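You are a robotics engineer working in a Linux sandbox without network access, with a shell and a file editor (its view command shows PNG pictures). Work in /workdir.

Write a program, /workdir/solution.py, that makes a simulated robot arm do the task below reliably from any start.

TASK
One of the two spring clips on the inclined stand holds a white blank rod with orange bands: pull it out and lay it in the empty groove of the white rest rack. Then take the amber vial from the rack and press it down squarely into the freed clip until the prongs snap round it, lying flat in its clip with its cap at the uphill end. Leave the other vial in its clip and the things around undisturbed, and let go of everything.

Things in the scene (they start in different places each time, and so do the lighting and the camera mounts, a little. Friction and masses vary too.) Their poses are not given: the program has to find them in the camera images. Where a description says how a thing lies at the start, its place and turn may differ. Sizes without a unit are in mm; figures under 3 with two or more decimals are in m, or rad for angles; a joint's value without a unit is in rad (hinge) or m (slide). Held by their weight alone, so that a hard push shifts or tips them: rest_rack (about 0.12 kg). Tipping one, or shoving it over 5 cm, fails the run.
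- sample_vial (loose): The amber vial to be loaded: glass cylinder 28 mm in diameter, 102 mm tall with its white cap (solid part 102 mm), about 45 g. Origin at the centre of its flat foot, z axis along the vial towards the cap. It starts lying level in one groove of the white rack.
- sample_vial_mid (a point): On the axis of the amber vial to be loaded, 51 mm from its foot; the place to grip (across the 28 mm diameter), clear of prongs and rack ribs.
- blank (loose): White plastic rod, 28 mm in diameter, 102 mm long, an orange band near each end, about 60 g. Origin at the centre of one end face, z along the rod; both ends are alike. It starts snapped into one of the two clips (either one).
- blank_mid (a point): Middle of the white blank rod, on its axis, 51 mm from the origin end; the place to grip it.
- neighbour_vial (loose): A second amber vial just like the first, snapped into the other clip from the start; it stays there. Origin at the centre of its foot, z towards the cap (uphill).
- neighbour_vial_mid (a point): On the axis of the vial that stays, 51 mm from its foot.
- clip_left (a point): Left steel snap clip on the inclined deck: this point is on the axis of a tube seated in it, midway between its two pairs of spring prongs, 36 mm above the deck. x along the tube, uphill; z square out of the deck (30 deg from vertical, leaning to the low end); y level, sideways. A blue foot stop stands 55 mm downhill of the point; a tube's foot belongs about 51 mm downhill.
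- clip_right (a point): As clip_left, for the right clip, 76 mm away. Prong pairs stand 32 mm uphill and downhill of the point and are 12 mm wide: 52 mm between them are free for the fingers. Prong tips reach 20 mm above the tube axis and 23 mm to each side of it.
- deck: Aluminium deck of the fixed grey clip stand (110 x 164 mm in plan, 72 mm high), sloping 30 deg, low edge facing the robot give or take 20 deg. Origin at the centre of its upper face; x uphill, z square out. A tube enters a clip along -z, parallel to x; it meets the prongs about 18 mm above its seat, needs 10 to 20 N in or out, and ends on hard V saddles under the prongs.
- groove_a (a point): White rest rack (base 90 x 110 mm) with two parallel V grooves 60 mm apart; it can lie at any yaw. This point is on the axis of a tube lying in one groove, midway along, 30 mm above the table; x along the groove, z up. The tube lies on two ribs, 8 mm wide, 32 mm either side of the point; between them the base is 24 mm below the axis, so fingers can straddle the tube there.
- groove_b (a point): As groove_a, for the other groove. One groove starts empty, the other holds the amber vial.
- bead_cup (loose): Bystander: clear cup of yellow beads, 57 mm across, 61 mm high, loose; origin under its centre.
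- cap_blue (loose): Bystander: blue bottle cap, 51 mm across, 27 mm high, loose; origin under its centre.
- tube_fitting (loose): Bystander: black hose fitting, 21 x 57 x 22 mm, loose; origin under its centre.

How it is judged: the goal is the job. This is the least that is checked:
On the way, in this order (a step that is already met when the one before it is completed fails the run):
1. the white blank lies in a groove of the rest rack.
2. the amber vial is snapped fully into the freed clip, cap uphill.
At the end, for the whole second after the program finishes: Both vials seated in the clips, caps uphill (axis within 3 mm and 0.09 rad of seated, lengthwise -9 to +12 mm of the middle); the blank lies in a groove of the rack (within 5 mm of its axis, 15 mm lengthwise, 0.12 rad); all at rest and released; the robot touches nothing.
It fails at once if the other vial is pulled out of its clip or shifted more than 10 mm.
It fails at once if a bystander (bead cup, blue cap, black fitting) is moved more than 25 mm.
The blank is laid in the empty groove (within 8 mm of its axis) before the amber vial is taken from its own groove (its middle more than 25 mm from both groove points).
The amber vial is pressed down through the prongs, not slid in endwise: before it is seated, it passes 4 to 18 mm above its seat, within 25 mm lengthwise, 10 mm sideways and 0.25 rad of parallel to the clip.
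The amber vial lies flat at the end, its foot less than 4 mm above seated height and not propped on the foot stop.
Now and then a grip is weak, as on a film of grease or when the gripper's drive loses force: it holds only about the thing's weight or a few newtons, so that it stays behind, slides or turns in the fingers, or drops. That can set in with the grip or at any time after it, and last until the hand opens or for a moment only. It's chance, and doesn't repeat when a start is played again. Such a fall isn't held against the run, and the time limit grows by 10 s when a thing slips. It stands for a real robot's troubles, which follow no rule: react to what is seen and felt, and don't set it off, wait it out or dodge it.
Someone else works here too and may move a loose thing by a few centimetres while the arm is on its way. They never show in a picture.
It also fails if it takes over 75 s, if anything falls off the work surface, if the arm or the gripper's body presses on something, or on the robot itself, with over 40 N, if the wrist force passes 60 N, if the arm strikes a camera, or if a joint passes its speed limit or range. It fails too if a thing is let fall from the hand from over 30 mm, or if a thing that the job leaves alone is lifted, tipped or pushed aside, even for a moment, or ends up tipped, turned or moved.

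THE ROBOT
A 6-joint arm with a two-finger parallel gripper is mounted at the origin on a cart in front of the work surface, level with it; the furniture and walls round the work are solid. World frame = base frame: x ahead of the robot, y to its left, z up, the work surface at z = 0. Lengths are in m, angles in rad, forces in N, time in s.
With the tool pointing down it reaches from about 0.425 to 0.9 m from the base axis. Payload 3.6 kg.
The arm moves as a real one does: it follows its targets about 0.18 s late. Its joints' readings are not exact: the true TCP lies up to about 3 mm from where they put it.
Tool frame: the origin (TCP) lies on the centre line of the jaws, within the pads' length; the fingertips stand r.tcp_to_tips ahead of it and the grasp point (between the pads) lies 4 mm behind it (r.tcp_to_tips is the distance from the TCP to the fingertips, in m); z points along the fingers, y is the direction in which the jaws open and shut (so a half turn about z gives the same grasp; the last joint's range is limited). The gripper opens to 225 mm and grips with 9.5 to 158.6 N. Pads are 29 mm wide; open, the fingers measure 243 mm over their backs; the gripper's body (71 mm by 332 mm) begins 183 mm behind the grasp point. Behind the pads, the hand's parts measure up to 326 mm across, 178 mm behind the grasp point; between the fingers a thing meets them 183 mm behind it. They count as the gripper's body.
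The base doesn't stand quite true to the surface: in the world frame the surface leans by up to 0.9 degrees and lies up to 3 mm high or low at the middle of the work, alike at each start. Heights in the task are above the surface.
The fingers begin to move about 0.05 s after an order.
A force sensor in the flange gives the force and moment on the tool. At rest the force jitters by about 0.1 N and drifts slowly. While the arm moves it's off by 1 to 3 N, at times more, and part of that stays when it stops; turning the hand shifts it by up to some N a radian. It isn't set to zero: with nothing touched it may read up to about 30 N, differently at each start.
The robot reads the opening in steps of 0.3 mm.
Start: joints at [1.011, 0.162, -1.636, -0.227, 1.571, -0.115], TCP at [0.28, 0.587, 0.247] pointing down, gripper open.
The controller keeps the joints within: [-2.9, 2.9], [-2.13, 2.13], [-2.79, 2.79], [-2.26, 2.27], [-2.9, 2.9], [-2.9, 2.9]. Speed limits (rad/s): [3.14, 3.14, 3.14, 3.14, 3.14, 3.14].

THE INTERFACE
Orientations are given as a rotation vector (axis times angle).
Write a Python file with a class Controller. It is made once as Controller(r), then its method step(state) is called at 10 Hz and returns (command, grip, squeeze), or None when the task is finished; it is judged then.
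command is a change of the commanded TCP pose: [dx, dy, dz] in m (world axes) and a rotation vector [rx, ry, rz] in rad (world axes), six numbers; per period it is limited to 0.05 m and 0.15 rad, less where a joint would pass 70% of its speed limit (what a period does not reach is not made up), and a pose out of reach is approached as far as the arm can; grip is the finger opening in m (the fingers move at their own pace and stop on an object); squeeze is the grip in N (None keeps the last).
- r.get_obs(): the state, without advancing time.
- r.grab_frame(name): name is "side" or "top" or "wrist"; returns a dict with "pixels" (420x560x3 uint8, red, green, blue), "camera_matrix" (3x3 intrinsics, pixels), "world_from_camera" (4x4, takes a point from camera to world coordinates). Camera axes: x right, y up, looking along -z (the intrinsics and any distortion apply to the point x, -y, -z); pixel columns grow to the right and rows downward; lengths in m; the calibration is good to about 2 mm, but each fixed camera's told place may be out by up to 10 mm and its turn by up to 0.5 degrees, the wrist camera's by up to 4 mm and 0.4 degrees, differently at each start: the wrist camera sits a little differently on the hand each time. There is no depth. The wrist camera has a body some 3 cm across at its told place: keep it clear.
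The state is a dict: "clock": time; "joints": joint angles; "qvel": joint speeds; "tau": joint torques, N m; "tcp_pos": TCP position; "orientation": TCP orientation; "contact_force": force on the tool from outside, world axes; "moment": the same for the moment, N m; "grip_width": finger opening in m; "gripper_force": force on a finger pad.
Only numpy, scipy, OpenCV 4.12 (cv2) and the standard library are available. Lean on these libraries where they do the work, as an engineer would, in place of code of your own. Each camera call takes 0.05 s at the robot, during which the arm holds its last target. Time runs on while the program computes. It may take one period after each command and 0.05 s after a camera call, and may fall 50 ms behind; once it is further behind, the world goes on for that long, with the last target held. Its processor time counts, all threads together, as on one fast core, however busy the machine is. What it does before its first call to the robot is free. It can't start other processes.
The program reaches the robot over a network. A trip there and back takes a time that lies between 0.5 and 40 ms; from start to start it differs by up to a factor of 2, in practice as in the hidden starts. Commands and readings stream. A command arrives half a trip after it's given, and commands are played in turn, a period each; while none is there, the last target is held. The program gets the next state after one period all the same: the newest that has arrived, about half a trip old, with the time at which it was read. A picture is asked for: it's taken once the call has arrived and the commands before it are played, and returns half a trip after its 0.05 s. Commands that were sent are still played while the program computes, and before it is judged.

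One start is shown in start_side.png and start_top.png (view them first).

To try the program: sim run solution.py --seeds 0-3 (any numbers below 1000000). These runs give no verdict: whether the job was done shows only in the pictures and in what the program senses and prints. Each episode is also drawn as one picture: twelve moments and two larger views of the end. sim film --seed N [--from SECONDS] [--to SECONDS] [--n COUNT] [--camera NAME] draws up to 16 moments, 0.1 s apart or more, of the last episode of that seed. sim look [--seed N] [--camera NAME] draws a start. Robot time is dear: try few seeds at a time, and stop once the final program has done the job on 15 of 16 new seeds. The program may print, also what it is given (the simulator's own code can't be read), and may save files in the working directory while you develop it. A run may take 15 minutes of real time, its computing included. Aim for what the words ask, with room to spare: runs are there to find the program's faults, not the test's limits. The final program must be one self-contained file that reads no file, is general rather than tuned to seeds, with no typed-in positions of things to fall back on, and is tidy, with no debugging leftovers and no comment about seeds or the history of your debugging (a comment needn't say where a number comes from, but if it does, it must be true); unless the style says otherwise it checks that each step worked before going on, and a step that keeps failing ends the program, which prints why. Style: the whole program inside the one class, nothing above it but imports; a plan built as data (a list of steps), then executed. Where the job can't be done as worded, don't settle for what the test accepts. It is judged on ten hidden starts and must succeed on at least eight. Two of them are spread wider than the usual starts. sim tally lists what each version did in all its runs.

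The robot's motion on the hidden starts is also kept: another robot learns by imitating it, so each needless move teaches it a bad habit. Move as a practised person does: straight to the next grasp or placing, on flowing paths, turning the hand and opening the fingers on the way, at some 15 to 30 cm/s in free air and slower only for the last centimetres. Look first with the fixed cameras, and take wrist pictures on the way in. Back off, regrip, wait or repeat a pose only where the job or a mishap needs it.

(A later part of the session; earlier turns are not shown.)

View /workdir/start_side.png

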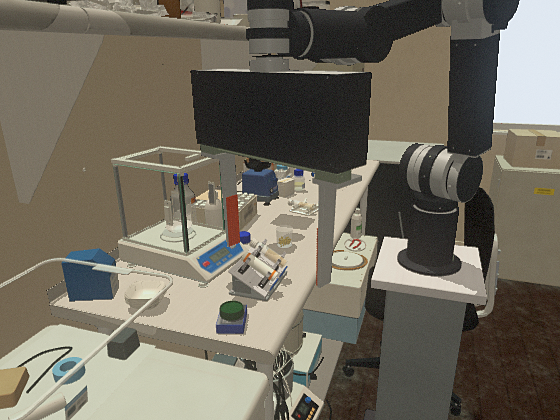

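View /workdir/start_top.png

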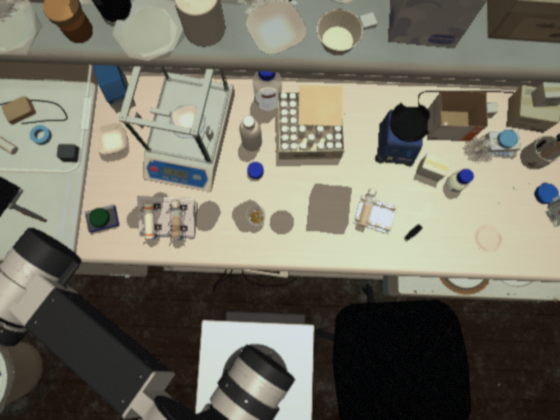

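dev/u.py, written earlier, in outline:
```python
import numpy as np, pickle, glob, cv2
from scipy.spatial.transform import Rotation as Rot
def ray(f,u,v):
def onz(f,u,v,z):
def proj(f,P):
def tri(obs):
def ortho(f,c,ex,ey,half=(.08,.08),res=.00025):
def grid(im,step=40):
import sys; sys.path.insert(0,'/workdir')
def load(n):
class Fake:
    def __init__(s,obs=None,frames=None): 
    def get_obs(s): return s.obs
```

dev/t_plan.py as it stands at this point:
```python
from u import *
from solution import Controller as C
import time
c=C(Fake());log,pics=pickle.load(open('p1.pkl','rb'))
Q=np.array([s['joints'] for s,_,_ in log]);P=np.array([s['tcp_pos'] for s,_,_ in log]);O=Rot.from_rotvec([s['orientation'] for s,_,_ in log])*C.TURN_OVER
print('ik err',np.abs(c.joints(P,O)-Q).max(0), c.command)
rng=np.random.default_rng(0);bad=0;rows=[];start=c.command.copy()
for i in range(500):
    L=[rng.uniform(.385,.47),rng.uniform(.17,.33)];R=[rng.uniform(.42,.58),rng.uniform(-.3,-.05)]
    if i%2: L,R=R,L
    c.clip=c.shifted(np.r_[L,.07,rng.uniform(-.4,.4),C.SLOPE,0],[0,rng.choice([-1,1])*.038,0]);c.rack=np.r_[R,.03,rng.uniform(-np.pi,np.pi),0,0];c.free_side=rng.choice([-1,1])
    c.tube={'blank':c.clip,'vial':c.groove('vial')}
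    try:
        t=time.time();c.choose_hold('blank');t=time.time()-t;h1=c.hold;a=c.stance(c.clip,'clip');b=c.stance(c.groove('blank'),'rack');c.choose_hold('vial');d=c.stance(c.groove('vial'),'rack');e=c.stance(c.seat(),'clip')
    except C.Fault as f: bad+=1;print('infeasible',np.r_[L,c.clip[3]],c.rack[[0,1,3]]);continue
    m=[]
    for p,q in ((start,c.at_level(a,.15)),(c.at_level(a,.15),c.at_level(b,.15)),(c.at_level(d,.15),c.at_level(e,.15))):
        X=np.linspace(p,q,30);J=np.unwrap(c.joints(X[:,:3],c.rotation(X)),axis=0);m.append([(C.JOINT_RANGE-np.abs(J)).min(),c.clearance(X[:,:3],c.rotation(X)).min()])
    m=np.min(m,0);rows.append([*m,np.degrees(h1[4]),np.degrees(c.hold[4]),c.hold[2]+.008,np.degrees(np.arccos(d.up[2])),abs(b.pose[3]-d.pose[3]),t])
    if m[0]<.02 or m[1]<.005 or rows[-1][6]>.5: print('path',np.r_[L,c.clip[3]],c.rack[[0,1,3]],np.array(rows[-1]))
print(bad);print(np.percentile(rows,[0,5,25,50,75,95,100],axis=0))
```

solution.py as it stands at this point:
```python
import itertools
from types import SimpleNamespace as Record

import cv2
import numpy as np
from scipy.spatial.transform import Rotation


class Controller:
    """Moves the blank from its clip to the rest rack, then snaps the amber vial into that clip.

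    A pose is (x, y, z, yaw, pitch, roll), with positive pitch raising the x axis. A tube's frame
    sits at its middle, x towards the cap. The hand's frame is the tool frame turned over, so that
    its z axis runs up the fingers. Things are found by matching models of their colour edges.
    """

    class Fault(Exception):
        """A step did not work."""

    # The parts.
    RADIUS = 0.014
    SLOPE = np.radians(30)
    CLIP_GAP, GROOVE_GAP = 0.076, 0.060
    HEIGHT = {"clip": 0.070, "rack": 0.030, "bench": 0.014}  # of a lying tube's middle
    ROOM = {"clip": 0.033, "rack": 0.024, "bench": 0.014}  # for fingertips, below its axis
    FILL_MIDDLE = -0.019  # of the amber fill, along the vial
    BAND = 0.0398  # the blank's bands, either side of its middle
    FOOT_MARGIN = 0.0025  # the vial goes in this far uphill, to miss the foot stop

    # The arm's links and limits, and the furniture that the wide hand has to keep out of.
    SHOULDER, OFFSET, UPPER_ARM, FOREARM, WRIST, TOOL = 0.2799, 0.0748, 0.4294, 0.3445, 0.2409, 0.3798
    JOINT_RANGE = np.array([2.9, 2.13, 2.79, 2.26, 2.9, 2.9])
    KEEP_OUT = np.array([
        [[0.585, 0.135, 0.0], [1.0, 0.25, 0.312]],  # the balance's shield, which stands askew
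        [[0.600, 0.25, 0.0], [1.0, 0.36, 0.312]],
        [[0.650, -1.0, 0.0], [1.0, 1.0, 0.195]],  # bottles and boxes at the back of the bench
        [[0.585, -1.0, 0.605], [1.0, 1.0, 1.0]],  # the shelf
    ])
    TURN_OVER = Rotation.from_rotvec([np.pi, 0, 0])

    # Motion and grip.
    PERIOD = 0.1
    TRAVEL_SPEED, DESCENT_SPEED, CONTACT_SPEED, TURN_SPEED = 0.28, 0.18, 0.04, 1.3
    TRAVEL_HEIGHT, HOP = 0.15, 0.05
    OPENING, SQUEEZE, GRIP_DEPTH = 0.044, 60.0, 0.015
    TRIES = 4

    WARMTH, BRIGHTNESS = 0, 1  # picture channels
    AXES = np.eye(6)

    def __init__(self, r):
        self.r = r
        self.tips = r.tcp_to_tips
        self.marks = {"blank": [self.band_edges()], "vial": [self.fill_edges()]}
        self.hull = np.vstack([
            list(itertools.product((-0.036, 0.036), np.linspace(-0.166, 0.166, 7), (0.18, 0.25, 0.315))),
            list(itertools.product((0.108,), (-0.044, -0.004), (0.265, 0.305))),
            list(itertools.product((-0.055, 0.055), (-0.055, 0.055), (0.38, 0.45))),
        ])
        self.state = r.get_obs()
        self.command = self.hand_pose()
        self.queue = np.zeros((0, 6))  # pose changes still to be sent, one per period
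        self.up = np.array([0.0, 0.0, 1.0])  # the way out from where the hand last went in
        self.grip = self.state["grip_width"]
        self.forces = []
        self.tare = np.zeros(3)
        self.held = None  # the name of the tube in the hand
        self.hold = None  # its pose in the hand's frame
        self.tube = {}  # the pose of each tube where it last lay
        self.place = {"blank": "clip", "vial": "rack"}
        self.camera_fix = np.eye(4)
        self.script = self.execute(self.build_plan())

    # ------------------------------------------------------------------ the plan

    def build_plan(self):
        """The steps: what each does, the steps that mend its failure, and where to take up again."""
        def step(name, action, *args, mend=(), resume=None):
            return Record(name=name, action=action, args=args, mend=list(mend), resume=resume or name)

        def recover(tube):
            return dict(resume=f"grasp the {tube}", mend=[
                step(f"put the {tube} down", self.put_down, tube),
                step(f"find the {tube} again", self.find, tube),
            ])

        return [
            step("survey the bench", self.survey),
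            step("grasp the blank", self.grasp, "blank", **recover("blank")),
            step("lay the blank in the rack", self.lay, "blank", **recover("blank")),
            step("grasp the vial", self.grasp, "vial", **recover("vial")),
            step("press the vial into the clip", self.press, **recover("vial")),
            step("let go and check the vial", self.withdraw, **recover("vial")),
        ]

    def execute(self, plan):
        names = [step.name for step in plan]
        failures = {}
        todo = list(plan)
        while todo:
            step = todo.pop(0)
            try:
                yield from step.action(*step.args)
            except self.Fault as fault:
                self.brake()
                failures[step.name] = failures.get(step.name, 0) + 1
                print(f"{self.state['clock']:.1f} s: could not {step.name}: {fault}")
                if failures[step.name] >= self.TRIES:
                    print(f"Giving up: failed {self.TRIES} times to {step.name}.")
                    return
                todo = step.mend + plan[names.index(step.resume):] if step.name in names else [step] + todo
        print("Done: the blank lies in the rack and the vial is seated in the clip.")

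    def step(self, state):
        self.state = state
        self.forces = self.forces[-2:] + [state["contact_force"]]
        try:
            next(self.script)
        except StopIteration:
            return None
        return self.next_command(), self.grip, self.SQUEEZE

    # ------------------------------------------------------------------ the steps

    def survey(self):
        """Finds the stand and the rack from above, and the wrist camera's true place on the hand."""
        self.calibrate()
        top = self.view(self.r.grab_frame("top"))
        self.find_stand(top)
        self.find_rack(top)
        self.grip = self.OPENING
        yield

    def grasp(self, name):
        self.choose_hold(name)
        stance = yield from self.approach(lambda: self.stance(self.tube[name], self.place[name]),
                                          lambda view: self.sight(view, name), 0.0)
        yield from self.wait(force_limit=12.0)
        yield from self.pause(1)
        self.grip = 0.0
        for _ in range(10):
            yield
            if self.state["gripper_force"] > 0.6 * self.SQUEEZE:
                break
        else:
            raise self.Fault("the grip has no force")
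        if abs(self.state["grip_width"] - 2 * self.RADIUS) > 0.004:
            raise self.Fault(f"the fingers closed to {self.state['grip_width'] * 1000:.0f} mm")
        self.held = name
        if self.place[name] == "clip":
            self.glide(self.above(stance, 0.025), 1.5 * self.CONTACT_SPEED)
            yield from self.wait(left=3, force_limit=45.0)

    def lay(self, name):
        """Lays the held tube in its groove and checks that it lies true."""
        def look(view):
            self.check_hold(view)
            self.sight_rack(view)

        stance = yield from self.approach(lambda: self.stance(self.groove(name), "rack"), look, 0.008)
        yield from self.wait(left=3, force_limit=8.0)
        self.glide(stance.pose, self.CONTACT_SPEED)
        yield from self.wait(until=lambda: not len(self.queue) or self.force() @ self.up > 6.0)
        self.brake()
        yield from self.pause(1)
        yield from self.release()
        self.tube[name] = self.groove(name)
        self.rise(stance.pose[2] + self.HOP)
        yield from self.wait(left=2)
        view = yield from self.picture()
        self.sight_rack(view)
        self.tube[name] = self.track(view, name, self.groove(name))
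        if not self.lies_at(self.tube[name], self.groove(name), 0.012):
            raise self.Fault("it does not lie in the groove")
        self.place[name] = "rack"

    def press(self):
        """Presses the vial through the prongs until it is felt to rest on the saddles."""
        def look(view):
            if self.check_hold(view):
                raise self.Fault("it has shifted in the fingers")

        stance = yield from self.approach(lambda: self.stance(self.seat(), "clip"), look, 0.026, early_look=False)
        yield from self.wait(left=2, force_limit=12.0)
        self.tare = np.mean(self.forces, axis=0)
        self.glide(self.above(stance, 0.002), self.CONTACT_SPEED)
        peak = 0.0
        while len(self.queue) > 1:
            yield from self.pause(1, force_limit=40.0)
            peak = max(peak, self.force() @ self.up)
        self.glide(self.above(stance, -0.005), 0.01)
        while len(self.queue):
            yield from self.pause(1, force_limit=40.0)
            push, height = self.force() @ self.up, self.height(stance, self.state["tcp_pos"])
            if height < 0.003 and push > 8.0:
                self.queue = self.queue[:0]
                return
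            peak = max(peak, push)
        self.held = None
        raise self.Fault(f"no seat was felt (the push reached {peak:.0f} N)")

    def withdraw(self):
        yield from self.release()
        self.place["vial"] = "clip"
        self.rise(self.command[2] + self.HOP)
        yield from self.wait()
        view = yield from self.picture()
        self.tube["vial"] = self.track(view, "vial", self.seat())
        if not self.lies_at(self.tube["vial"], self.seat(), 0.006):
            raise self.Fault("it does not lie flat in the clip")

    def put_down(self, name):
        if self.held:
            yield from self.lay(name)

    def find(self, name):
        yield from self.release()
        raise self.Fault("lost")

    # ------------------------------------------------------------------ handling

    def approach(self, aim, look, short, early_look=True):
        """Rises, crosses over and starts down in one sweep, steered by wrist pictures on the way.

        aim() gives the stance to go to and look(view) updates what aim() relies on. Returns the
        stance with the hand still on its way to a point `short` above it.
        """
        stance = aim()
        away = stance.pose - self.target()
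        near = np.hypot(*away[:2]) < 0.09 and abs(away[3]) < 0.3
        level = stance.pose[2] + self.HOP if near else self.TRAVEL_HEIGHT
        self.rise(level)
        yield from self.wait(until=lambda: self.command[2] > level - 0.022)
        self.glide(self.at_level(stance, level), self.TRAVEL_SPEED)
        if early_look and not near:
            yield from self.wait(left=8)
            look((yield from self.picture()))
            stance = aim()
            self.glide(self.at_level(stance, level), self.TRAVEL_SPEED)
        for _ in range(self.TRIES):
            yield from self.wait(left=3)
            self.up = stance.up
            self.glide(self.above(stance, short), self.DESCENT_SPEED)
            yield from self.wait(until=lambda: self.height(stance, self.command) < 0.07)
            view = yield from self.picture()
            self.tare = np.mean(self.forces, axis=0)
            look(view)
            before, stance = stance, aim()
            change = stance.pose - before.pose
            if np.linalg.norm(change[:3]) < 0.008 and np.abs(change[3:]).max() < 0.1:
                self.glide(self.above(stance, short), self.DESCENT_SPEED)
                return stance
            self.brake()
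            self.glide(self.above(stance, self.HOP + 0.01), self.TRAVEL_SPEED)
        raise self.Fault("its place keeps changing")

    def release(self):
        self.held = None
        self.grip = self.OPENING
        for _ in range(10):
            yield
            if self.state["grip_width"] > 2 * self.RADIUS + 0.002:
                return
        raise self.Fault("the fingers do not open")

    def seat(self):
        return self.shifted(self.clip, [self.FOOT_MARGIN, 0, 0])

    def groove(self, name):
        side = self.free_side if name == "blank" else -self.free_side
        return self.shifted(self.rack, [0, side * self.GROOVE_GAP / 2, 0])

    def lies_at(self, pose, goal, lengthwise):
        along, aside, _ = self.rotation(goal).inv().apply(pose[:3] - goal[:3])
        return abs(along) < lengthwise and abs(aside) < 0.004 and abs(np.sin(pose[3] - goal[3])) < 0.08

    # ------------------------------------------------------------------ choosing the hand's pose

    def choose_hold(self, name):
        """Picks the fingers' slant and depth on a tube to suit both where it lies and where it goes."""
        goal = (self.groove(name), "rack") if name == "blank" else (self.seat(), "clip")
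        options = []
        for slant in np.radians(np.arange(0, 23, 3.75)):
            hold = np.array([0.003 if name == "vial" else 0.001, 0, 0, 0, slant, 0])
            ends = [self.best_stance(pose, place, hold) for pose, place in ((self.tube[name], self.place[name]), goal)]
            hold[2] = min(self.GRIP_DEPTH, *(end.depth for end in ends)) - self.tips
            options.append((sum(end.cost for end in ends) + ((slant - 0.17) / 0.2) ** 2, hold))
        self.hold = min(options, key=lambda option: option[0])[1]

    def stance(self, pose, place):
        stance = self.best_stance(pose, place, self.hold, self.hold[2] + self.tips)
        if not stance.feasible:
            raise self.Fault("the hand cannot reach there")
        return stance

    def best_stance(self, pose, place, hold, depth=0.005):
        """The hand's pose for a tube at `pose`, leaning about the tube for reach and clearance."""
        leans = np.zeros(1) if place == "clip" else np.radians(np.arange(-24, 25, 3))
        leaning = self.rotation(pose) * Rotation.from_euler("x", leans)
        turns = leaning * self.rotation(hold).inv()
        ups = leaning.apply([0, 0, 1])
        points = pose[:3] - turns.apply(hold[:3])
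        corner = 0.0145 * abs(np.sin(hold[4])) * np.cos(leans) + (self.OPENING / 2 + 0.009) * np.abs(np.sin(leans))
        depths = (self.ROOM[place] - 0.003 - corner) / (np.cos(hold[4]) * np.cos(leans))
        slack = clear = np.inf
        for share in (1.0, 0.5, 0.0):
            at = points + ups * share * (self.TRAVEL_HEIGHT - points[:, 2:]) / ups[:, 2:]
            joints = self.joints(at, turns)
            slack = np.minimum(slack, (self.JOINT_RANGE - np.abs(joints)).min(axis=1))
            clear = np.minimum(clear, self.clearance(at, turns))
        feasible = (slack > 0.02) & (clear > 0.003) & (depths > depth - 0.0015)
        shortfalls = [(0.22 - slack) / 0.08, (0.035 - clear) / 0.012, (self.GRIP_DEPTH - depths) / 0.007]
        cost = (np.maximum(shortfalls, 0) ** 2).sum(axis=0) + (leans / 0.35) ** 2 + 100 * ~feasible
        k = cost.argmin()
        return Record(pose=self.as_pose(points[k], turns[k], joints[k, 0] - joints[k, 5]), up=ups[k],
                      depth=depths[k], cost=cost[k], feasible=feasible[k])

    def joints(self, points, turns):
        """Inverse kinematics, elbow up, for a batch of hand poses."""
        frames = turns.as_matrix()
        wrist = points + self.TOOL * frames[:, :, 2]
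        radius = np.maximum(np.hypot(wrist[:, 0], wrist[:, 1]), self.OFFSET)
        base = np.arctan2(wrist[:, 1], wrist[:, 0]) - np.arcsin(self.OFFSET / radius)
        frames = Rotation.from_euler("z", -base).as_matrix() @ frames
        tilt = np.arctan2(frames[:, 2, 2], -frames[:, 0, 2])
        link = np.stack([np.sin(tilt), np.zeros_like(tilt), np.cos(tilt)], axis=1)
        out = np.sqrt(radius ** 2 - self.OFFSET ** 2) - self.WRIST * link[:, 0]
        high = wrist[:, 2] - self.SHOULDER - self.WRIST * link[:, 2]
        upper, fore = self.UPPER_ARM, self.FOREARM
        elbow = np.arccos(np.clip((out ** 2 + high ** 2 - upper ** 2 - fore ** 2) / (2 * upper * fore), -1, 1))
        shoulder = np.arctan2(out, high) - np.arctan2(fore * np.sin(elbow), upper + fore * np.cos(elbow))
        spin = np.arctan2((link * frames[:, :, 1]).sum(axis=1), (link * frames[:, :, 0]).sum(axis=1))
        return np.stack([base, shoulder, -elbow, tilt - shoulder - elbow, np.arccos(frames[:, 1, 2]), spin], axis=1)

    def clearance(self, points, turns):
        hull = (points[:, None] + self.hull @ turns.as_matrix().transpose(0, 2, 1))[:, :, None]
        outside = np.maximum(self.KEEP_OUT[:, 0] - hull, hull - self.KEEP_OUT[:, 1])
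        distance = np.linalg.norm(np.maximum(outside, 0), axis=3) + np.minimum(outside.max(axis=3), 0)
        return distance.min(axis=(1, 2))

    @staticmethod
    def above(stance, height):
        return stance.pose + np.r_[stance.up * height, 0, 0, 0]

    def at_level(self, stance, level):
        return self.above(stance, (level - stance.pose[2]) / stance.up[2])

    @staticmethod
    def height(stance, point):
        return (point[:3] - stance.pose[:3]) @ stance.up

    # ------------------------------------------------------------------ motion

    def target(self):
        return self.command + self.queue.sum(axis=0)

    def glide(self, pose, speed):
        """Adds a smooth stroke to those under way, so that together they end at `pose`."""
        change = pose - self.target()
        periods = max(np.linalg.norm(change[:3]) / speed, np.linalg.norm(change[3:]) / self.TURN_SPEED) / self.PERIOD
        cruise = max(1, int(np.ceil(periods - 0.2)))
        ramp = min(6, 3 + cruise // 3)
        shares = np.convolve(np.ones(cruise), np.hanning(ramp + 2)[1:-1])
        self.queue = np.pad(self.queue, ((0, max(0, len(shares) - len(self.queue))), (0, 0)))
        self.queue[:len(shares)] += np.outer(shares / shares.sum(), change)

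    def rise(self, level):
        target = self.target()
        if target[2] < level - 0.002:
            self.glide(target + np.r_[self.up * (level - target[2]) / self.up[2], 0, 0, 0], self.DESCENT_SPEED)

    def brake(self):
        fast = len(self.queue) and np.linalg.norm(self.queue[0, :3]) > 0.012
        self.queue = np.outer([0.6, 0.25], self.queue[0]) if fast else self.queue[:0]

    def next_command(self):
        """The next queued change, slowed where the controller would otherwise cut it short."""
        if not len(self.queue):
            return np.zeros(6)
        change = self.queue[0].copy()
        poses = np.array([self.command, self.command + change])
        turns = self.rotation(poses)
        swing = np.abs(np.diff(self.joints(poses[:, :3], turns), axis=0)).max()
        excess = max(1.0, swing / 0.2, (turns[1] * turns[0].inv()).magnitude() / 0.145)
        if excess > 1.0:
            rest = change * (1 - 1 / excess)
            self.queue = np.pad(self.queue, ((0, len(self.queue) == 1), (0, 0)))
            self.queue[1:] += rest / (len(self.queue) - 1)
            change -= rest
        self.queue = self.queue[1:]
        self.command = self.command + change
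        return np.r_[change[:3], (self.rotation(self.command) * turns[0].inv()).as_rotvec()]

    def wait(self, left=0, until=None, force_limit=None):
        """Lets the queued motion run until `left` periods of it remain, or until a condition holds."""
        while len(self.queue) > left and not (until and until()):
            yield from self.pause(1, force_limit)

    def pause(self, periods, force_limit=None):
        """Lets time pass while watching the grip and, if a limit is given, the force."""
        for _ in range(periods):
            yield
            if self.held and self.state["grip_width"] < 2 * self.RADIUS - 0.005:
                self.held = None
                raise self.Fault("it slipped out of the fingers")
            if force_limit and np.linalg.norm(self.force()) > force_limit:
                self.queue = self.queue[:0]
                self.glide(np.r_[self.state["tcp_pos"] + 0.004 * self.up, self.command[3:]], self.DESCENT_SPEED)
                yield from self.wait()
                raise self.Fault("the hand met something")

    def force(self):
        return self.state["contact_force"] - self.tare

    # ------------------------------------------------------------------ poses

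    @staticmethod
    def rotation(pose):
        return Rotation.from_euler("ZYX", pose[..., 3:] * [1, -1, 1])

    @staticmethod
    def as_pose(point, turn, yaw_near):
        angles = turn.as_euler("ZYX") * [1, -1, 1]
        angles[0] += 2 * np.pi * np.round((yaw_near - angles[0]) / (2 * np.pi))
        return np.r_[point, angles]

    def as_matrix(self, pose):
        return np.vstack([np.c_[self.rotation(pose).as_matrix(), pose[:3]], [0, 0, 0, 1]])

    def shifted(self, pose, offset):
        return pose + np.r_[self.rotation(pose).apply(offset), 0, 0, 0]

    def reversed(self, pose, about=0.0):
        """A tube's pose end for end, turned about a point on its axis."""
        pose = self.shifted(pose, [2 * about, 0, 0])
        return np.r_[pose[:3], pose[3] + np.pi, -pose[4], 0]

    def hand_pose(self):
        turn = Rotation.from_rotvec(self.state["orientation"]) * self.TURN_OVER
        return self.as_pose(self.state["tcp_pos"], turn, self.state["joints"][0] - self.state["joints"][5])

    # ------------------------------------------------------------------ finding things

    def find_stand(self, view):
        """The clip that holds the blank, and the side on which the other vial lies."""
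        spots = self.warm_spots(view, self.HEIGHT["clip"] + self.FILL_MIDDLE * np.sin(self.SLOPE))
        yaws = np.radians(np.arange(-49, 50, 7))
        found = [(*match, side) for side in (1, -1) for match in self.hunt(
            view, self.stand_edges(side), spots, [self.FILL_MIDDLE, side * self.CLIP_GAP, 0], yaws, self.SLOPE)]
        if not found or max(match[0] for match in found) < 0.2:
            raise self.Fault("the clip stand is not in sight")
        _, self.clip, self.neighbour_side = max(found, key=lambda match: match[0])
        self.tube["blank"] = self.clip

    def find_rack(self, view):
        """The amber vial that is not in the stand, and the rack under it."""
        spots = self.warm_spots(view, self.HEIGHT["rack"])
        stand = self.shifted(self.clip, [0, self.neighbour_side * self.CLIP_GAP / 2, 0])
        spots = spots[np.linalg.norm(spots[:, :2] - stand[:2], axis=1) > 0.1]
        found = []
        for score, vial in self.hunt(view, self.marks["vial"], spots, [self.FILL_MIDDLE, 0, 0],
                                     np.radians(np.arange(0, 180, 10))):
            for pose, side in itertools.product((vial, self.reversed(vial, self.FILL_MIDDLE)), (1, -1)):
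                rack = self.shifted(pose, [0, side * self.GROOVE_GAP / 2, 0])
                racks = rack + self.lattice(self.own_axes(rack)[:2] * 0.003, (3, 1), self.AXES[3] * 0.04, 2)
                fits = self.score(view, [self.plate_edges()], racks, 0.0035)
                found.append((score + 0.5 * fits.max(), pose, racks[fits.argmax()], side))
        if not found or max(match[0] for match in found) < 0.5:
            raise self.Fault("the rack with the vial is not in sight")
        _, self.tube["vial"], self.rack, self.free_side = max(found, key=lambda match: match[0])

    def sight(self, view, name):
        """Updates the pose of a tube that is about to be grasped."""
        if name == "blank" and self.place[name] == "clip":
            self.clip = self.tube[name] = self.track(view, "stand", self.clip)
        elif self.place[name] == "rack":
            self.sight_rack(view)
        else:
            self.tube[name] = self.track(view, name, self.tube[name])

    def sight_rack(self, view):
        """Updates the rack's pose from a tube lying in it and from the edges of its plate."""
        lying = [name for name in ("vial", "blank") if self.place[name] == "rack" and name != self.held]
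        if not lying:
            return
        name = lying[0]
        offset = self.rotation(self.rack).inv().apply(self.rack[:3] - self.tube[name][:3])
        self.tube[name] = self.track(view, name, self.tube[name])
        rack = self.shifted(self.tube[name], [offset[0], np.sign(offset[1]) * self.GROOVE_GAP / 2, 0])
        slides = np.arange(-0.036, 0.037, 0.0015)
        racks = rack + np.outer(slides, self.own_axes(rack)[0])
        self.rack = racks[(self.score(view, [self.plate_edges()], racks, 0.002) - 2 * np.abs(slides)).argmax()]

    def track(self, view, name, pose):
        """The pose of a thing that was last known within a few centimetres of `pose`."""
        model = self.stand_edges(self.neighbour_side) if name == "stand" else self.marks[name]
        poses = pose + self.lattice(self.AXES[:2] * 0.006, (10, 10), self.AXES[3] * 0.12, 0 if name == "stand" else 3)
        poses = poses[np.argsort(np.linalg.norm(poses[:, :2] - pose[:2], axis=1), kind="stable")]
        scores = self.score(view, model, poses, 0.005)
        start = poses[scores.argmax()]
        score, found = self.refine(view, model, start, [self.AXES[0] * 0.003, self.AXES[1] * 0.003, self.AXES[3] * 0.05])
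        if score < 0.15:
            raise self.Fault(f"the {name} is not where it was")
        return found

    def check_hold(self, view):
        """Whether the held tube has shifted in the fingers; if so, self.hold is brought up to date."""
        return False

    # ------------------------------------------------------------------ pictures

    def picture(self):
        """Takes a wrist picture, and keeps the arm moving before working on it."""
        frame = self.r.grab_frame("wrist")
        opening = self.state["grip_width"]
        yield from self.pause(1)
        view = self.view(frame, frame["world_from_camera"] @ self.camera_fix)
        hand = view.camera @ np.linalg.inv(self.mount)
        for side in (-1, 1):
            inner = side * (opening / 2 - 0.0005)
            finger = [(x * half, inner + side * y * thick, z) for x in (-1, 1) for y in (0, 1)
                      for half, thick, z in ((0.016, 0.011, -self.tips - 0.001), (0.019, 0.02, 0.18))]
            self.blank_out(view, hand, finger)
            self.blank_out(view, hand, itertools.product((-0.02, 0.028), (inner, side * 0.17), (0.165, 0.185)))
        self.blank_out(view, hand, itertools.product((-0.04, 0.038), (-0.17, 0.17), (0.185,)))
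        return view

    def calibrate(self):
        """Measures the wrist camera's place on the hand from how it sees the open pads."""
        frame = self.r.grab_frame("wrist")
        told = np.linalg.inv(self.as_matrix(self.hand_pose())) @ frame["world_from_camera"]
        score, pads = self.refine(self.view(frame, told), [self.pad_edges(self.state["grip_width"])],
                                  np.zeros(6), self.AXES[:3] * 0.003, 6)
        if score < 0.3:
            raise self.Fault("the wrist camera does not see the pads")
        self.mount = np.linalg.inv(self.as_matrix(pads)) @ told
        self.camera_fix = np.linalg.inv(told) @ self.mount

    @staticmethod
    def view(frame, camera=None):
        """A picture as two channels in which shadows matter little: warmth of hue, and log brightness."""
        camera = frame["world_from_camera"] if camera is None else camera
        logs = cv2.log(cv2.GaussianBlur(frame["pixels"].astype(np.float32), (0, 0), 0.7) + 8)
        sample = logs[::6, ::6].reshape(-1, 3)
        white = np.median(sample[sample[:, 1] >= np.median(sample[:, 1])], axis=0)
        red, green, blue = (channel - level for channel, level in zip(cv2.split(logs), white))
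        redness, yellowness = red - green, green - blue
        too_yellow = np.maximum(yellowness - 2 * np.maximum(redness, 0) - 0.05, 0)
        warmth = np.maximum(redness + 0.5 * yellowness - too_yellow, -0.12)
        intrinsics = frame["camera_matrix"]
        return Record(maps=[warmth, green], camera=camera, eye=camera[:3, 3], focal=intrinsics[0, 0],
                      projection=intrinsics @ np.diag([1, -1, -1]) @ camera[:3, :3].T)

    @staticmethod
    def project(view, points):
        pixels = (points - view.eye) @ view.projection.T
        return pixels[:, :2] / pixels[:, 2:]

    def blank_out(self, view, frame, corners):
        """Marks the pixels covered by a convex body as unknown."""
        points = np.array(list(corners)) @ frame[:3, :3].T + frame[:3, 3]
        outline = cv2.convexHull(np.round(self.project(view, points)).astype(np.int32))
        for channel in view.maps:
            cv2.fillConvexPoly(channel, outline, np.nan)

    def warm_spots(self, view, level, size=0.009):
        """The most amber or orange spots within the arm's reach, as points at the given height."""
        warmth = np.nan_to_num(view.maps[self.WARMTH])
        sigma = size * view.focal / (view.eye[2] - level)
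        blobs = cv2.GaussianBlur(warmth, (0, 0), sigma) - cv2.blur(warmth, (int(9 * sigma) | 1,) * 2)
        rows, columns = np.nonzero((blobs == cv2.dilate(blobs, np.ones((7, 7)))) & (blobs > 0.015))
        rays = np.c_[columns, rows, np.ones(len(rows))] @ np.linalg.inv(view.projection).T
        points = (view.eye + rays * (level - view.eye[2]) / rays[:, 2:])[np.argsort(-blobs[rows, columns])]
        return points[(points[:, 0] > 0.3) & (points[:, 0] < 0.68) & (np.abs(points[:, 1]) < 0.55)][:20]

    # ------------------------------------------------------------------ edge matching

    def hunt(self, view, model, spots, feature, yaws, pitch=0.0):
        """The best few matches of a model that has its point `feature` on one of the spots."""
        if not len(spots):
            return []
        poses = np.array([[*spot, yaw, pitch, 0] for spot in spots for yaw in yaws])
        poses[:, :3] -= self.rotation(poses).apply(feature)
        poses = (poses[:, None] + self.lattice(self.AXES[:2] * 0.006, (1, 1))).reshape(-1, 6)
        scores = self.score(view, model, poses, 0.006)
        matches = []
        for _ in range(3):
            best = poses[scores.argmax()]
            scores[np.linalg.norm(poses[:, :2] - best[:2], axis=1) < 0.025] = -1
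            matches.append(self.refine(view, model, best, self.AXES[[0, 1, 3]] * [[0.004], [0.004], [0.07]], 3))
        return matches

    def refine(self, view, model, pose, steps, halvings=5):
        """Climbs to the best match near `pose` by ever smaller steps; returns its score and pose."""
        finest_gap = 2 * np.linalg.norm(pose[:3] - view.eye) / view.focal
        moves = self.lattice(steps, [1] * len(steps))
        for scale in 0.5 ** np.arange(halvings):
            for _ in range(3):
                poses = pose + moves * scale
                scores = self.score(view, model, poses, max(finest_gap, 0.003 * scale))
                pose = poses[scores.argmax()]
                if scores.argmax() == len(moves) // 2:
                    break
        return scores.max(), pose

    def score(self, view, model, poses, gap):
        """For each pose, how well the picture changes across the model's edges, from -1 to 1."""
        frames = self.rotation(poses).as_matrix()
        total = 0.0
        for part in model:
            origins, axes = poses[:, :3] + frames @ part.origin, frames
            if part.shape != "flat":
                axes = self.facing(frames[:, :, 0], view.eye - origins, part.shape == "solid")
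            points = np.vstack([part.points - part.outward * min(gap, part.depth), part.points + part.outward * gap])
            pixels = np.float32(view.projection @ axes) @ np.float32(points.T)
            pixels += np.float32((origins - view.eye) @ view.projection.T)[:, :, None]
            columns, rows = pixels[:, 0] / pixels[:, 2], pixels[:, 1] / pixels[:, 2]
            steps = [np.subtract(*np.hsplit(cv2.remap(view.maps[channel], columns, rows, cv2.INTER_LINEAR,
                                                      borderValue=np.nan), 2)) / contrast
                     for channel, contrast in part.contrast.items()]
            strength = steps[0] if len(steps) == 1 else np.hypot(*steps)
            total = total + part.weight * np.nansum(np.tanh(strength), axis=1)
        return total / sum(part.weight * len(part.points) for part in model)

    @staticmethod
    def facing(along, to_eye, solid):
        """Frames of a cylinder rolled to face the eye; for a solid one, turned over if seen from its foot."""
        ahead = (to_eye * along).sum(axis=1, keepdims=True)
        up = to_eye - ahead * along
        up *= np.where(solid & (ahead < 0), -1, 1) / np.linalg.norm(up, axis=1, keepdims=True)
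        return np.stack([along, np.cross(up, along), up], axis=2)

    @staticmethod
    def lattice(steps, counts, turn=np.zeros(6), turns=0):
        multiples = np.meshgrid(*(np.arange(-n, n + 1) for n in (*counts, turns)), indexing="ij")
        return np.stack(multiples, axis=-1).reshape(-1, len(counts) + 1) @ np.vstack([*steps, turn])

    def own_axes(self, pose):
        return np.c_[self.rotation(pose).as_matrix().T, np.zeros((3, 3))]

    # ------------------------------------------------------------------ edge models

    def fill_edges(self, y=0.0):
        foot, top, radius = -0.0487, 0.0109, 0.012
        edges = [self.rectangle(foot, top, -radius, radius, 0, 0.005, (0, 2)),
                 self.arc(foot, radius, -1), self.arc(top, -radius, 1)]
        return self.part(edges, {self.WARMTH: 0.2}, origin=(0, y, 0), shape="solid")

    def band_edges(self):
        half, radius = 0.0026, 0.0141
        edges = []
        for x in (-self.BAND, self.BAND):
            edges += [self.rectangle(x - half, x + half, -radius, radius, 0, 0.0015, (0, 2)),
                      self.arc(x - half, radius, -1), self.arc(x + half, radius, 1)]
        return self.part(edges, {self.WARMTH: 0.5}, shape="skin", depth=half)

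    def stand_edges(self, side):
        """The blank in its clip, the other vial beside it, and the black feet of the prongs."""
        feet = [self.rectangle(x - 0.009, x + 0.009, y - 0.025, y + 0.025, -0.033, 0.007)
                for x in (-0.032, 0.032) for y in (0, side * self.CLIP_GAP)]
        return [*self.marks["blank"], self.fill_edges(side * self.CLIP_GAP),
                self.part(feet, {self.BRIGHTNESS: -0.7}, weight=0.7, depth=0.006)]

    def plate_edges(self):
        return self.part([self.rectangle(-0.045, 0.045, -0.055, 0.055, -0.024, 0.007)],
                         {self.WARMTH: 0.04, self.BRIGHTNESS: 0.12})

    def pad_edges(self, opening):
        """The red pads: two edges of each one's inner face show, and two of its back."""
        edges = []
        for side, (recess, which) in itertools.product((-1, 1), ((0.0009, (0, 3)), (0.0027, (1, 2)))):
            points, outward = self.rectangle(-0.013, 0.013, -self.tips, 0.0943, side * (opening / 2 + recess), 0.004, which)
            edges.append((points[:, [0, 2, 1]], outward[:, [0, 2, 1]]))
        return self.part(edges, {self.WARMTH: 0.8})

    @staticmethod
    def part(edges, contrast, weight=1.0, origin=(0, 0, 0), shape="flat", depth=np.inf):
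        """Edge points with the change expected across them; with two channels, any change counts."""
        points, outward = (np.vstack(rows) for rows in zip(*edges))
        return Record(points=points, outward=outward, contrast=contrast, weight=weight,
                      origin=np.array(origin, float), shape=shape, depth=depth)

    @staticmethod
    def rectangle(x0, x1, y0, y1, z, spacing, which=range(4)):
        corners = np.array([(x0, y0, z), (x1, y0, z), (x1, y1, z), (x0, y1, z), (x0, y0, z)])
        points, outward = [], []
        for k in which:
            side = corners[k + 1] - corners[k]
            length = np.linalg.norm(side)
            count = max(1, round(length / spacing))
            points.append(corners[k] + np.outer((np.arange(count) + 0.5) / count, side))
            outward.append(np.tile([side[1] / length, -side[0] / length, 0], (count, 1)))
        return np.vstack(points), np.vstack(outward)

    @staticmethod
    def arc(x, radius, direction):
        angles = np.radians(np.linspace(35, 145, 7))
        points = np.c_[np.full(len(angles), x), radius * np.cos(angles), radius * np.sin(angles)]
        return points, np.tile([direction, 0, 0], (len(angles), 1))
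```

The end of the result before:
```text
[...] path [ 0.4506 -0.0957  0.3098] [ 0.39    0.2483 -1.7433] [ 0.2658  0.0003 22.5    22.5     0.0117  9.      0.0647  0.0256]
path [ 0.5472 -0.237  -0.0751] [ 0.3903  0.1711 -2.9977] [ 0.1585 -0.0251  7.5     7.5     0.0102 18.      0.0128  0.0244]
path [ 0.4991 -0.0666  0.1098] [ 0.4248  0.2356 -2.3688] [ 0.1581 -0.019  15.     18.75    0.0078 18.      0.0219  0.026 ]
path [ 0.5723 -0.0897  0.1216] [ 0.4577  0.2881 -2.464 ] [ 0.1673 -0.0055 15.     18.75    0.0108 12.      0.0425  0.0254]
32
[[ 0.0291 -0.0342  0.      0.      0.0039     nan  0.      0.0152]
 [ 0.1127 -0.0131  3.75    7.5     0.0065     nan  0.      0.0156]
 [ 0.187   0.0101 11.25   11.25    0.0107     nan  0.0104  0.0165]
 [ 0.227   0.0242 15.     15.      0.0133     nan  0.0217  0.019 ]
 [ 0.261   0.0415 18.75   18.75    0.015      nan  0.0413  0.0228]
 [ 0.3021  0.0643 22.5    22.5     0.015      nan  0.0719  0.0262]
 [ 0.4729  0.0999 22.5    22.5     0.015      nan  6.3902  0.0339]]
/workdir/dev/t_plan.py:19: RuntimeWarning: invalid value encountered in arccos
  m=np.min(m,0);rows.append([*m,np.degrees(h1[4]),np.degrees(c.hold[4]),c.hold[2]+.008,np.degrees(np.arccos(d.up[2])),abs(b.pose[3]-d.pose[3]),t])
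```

```bash
cd /workdir; python3 - <<'E'
s=open('solution.py').read()
def rep(a,b,n=1):
    global s
    assert s.count(a)>=1,a
    s=s.replace(a,b)
def between(a,b,new):
    global s
    i=s.index(a);j=s.index(b,i);s=s[:i]+new+s[j:]
rep('''    A pose is (x, y, z, yaw, pitch, roll), with positive pitch raising the x axis. A tube's frame
    sits at its middle, x towards the cap. The hand's frame is the tool frame turned over, so that
    its z axis runs up the fingers. Things are found by matching models of their colour edges.
''','''    A thing's pose is (x, y, z, yaw, pitch, roll), with positive pitch raising its x axis; a tube's
    frame sits at its middle, x towards the cap. The hand's frame is the tool frame turned over, so
    that z runs up the fingers; its pose is (x, y, z, yaw, tilt about world x, tilt about world y).
    Things are found by matching models of their colour edges to the pictures.
''')
rep("TRAVEL_HEIGHT, HOP = 0.15, 0.05","HOVER, HOP = 0.08, 0.05  # heights from which the hand comes down, after a long and a short move")
rep("list(itertools.product((0.108,), (-0.044, -0.004), (0.265, 0.305))),","list(itertools.product((0.105,), (-0.04, -0.008), (0.268, 0.302))),")
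rep("list(itertools.product((-0.055, 0.055), (-0.055, 0.055), (0.38, 0.45))),","[(0.05 * np.cos(a), 0.05 * np.sin(a), 0.45) for a in np.arange(8) * np.pi / 4],")
rep("        self.hold = None  # its pose in the hand's frame\n","        self.hold = np.zeros(6)  # its pose in the hand's frame\n")
rep("        self.find_rack(top)\n","        self.find_rack(top)\n        self.choose_hold(\"vial\")\n")
between("        stance = aim()\n        away","        for _ in range(self.TRIES):\n            yield from self.wait(left=3)",'''        stance = aim()
        away = stance.pose - self.target()
        near = np.hypot(*away[:2]) < 0.09 and abs(away[3]) < 0.3
        hover = self.HOP if near else self.HOVER
        level = self.floor + hover
        self.rise(level)
        yield from self.wait(until=lambda: self.command[2] > level - 0.022)
        end = self.over(stance, hover)
        self.glide(end, self.TRAVEL_SPEED, np.zeros(3) if near else self.detour(self.target(), end))
        if early_look and not near:
            yield from self.wait(left=8)
            look((yield from self.picture()))
            stance = aim()
            self.glide(self.over(stance, hover), self.TRAVEL_SPEED)
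''')
rep("            self.up = stance.up\n","            self.up, self.floor = stance.up, stance.pose[2]\n")
rep("        self.grip = self.state[\"grip_width\"]\n","        self.floor = 0.0  # the height at which it went in\n        self.grip = self.state[\"grip_width\"]\n")
rep("self.glide(self.above(stance, self.HOP + 0.01), self.TRAVEL_SPEED)","self.glide(self.over(stance, self.HOP), self.TRAVEL_SPEED)")
rep("self.rise(stance.pose[2] + self.HOP)","self.rise(self.floor + self.HOP)")
rep("self.rise(self.command[2] + self.HOP)","self.rise(self.floor + self.HOP)")
between("    def choose_hold","    def stance(",'''    def choose_hold(self, name):
        """Picks how the fingers take a tube, to suit both where it lies and where it goes.

        They slant towards the cap, which shares the deck's slope between the two places: the arm
        cannot lean the full 30 degrees this near its base. The half-turned grip is for tight spots.
        """
        place = self.place[name]
        goal = (self.groove(name), "rack") if name == "blank" else (self.seat(), "clip")
        poses = [self.tube[name]]
        if name == "blank" and place != "clip":
            poses.append(self.reversed(poses[0]))
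        options = []
        for pose, turn, slant in itertools.product(poses, (0.0, np.pi), np.radians(np.arange(0, 23, 3.75))):
            hold = np.array([np.cos(turn) * (0.003 if name == "vial" else 0.001), 0, 0, turn, slant, 0])
            ends = self.best_stance(pose, place, hold), self.best_stance(*goal, hold)
            hold[2] = min(self.GRIP_DEPTH, *(end.depth for end in ends)) - self.tips
            cost = sum(end.cost for end in ends) + ((slant - 0.17) / 0.2) ** 2 + 5 * (turn != self.hold[3])
            options.append((cost, hold, pose))
        _, self.hold, self.tube[name] = min(options, key=lambda option: option[0])

''')
between("        slack = clear = np.inf","    def joints(",'''        hovers = points + ups * self.HOVER / ups[:, 2:]
        joints = self.joints(points, turns)
        slack = np.minimum(self.slack(joints), self.slack(self.joints(hovers, turns)))
        clear = np.minimum(self.clearance(points, turns), self.clearance(hovers, turns))
        yaws = joints[:, 0] - joints[:, 5]
        feasible = (slack > 0.02) & (clear > 0) & (depths > depth - 0.0015)
        shortfalls = [(0.22 - slack) / 0.08, (0.03 - clear) / 0.012, (self.GRIP_DEPTH - depths) / 0.007, np.abs(leans) / 0.35]
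        cost = (np.maximum(shortfalls, 0) ** 2).sum(axis=0) + 0.5 * np.abs(yaws - self.command[3]) + 100 * ~feasible
        k = cost.argmin()
        return Record(pose=self.hand_pose(points[k], turns[k], yaws[k]), up=ups[k],
                      depth=depths[k], cost=cost[k], feasible=feasible[k])

    def detour(self, start, end):
        """How far the way between two hand poses should bow to pass over the stand and the furniture."""
        bows = np.array(list(itertools.product((0, -0.025, -0.05, -0.075, 0.025), (0,), (0.01, 0.03, 0.05, 0.07))))
        shares = np.linspace(0.05, 0.95, 12)[:, None]
        poses = np.tile(start + shares * (end - start), (len(bows), 1, 1))
        poses[:, :, :3] += bows[:, None] * np.sin(np.pi * shares)
        poses = poses.reshape(-1, 6)
        points, turns = poses[:, :3], self.hand_rotation(poses)
        beside_stand = np.linalg.norm(points[:, :2] - self.stand_middle()[:2], axis=1) - 0.12
        lowest = self.HEIGHT["clip"] + self.HOVER - np.clip(beside_stand, 0, 0.045)
        shortfalls = [(0.15 - self.slack(self.joints(points, turns))) / 0.05,
                      (0.025 - self.clearance(points, turns)) / 0.008, (lowest - points[:, 2]) / 0.008]
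        cost = (np.maximum(shortfalls, 0) ** 2).sum(axis=0).reshape(len(bows), -1).max(axis=1)
        return bows[(cost + np.linalg.norm(bows, axis=1) / 0.04).argmin()]

    def slack(self, joints):
        return (self.JOINT_RANGE - np.abs(joints)).min(axis=1)

''')
between("    def at_level","    @staticmethod\n    def height",'''    def over(self, stance, rise):
        return self.above(stance, rise / stance.up[2])

''')
rep("def glide(self, pose, speed):","def glide(self, pose, speed, bow=np.zeros(3)):")
rep("        periods = max(np.linalg.norm(change[:3]) / speed,","        length = np.hypot(np.linalg.norm(change[:3]), 2.5 * np.linalg.norm(bow))\n        periods = max(length / speed,")
rep("        self.queue[:len(shares)] += np.outer(shares / shares.sum(), change)\n",'''        progress = np.r_[0, shares.cumsum() / shares.sum()]
        path = np.outer(progress, change) + np.outer(np.sin(np.pi * progress), np.r_[bow, 0, 0, 0])
        self.queue[:len(shares)] += np.diff(path, axis=0)
''')
rep("turns = self.rotation(poses)\n        swing","turns = self.hand_rotation(poses)\n        swing")
rep("(self.rotation(self.command) * turns[0].inv())","(self.hand_rotation(self.command) * turns[0].inv())")
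between("    @staticmethod\n    def as_pose","    def shifted",'''    @staticmethod
    def hand_rotation(pose):
        return Rotation.from_rotvec(pose[..., [4, 5, 3]] * [1, 1, 0]) * Rotation.from_euler("z", pose[..., 3])

    @staticmethod
    def hand_pose(point, turn, yaw_near):
        tilt, _ = Rotation.align_vectors(turn.apply([0, 0, 1]), [0, 0, 1])
        yaw = (tilt.inv() * turn).as_rotvec()[2]
        return np.r_[point, yaw + 2 * np.pi * np.round((yaw_near - yaw) / (2 * np.pi)), tilt.as_rotvec()[:2]]

    @staticmethod
    def matrix(point, turn):
        return np.vstack([np.c_[turn.as_matrix(), point], [0, 0, 0, 1]])

''')
between("    def hand_pose(self):","    # ------------------------------------------------------------------ finding","")
rep("        self.command = self.hand_pose()\n",'''        self.command = self.hand_pose(self.state["tcp_pos"], Rotation.from_rotvec(self.state["orientation"]) * self.TURN_OVER,
                                      self.state["joints"][0] - self.state["joints"][5])
''')
rep("told = np.linalg.inv(self.as_matrix(self.hand_pose())) @","told = np.linalg.inv(self.matrix(self.command[:3], self.hand_rotation(self.command))) @")
rep("np.linalg.inv(self.as_matrix(pads)) @ told","np.linalg.inv(self.matrix(pads[:3], self.rotation(pads))) @ told")
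rep('''        stand = self.shifted(self.clip, [0, self.neighbour_side * self.CLIP_GAP / 2, 0])
        spots = spots[np.linalg.norm(spots[:, :2] - stand[:2], axis=1) > 0.1]''','''        spots = spots[np.linalg.norm(spots[:, :2] - self.stand_middle()[:2], axis=1) > 0.1]''')
rep("    def groove(self, name):",'''    def stand_middle(self):
        return self.shifted(self.clip, [0, self.neighbour_side * self.CLIP_GAP / 2, 0])

    def groove(self, name):''')
open('solution.py','w').write(s)
E
cd dev; cat > t_plan.py <<'E'
from u import *
from solution import Controller as C
import time
c=C(Fake())
rng=np.random.default_rng(0);bad=0;rows=[];start=c.command.copy()
for i in range(400):
    L=[rng.uniform(.385,.47),rng.uniform(.17,.33)];R=[rng.uniform(.42,.58),rng.uniform(-.3,-.05)]
    if i%2: L,R=R,L
    c.neighbour_side=rng.choice([-1,1]);c.command=start.copy();c.hold=np.zeros(6)
    c.clip=c.shifted(np.r_[L,.07,rng.uniform(-.4,.4),C.SLOPE,0],[0,-c.neighbour_side*.038,0]);c.rack=np.r_[R,.03,rng.uniform(-np.pi,np.pi),0,0];c.free_side=rng.choice([-1,1])
    c.tube={'blank':c.clip,'vial':c.groove('vial')}
    try:
        c.choose_hold('vial');t=time.time();c.choose_hold('blank');t=time.time()-t;h1=c.hold;a=c.stance(c.clip,'clip');c.command=a.pose;b=c.stance(c.groove('blank'),'rack');c.command=b.pose;c.choose_hold('vial');d=c.stance(c.groove('vial'),'rack');c.command=d.pose;e=c.stance(c.seat(),'clip')
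    except C.Fault as f: bad+=1;print('infeasible',np.r_[L,c.clip[3]],c.rack[[0,1,3]]);continue
    m=[];bw=[]
    for p,q in ((start,c.over(a,.08)),(c.over(a,.08),c.over(b,.08)),(c.over(d,.08),c.over(e,.08))):
        bow=c.detour(p,q);X=np.linspace(p,q,30);X[:,:3]+=np.outer(np.sin(np.linspace(0,np.pi,30)),bow);bw.append(np.linalg.norm(bow));J=np.unwrap(c.joints(X[:,:3],c.hand_rotation(X)),axis=0);m.append([(C.JOINT_RANGE-np.abs(J)).min(),c.clearance(X[:,:3],c.hand_rotation(X)).min()])
    m=np.min(m,0);rows.append([*m,np.degrees(h1[4]),np.degrees(c.hold[4]),c.hold[2]+.008,np.degrees(np.arccos(min(1,d.up[2]))),abs(b.pose[3]-d.pose[3]),t,h1[3],c.hold[3],max(bw)])
    if m[0]<.02 or m[1]<.003 or rows[-1][6]>.5: print('path',np.r_[L,c.clip[3]],c.rack[[0,1,3]],np.array(rows[-1]))
print(bad);print(np.percentile(rows,[0,5,25,50,75,85,95,100],axis=0))
E
python3 t_plan.py
```

```text
infeasible [ 0.4582 -0.0946 -0.0187] [ 0.4616  0.2247 -1.5322]
path [0.4257 0.2579 0.2476] [ 0.4669 -0.1859  2.5604] [ 0.0993  0.0159 18.75   15.      0.0056 21.      6.3932  0.0341  0.      0.      0.0559]
infeasible [ 0.4904 -0.1359 -0.27  ] [ 0.445   0.2573 -1.2954]
infeasible [ 0.4897 -0.1496 -0.167 ] [ 0.4554  0.2494 -1.4607]
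infeasible [ 0.4352 -0.0573  0.1806] [0.4629 0.1938 0.3971]
infeasible [ 0.4417 -0.0834  0.1949] [ 0.4574  0.3006 -1.4566]
infeasible [ 0.5464 -0.0698  0.2437] [ 0.4551  0.2424 -1.1123]
infeasible [0.4058 0.1765 0.1867] [ 0.5202 -0.1621  2.7456]
infeasible [ 0.4803 -0.173  -0.131 ] [ 0.4664  0.189  -1.5787]
infeasible [ 0.4426 -0.1094  0.1876] [0.4657 0.255  1.0098]
infeasible [ 0.4263 -0.0916  0.0405] [ 0.4589  0.1858 -1.4281]
infeasible [0.4218 0.1912 0.2813] [ 0.5787 -0.1626 -0.4393]
infeasible [0.4208 0.1961 0.0142] [ 0.5649 -0.2641 -0.6289]
infeasible [ 0.4742 -0.1902  0.0387] [0.4681 0.1817 1.1627]
infeasible [ 0.4605 -0.1028 -0.3456] [ 0.4599  0.3298 -1.3773]
path [ 0.4579 -0.2155 -0.3461] [ 0.4069  0.2334 -2.7126] [ 0.1161  0.1047 15.     18.75    0.0048 24.      6.4093  0.0325  0.      0.      0.0559]
14
[[ 0.0276  0.0036  0.      0.      0.0039  0.      0.      0.0253  0.      0.      0.01  ]
 [ 0.1124  0.0177  7.5     7.5     0.007   0.      0.      0.0274  0.      0.      0.01  ]
 [ 0.148   0.0286 11.25   11.25    0.0108  3.      0.0051  0.0319  0.      0.      0.03  ]
 [ 0.1893  0.0435 15.     15.      0.0138  9.      0.0104  0.0346  0.      0.      0.03  ]
 [ 0.2195  0.0661 18.75   18.75    0.015  12.      0.0208  0.0387  0.      0.      0.03  ]
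 [ 0.237   0.0766 22.5    22.5     0.015  15.      0.0268  0.0419  0.      0.      0.0391]
 [ 0.2623  0.0917 22.5    22.5     0.015  21.      0.0362  0.0451  0.      0.      0.0583]
 [ 0.3322  0.1212 22.5    22.5     0.015  24.      6.4093  0.1495  3.1416  3.1416  0.0808]]
```

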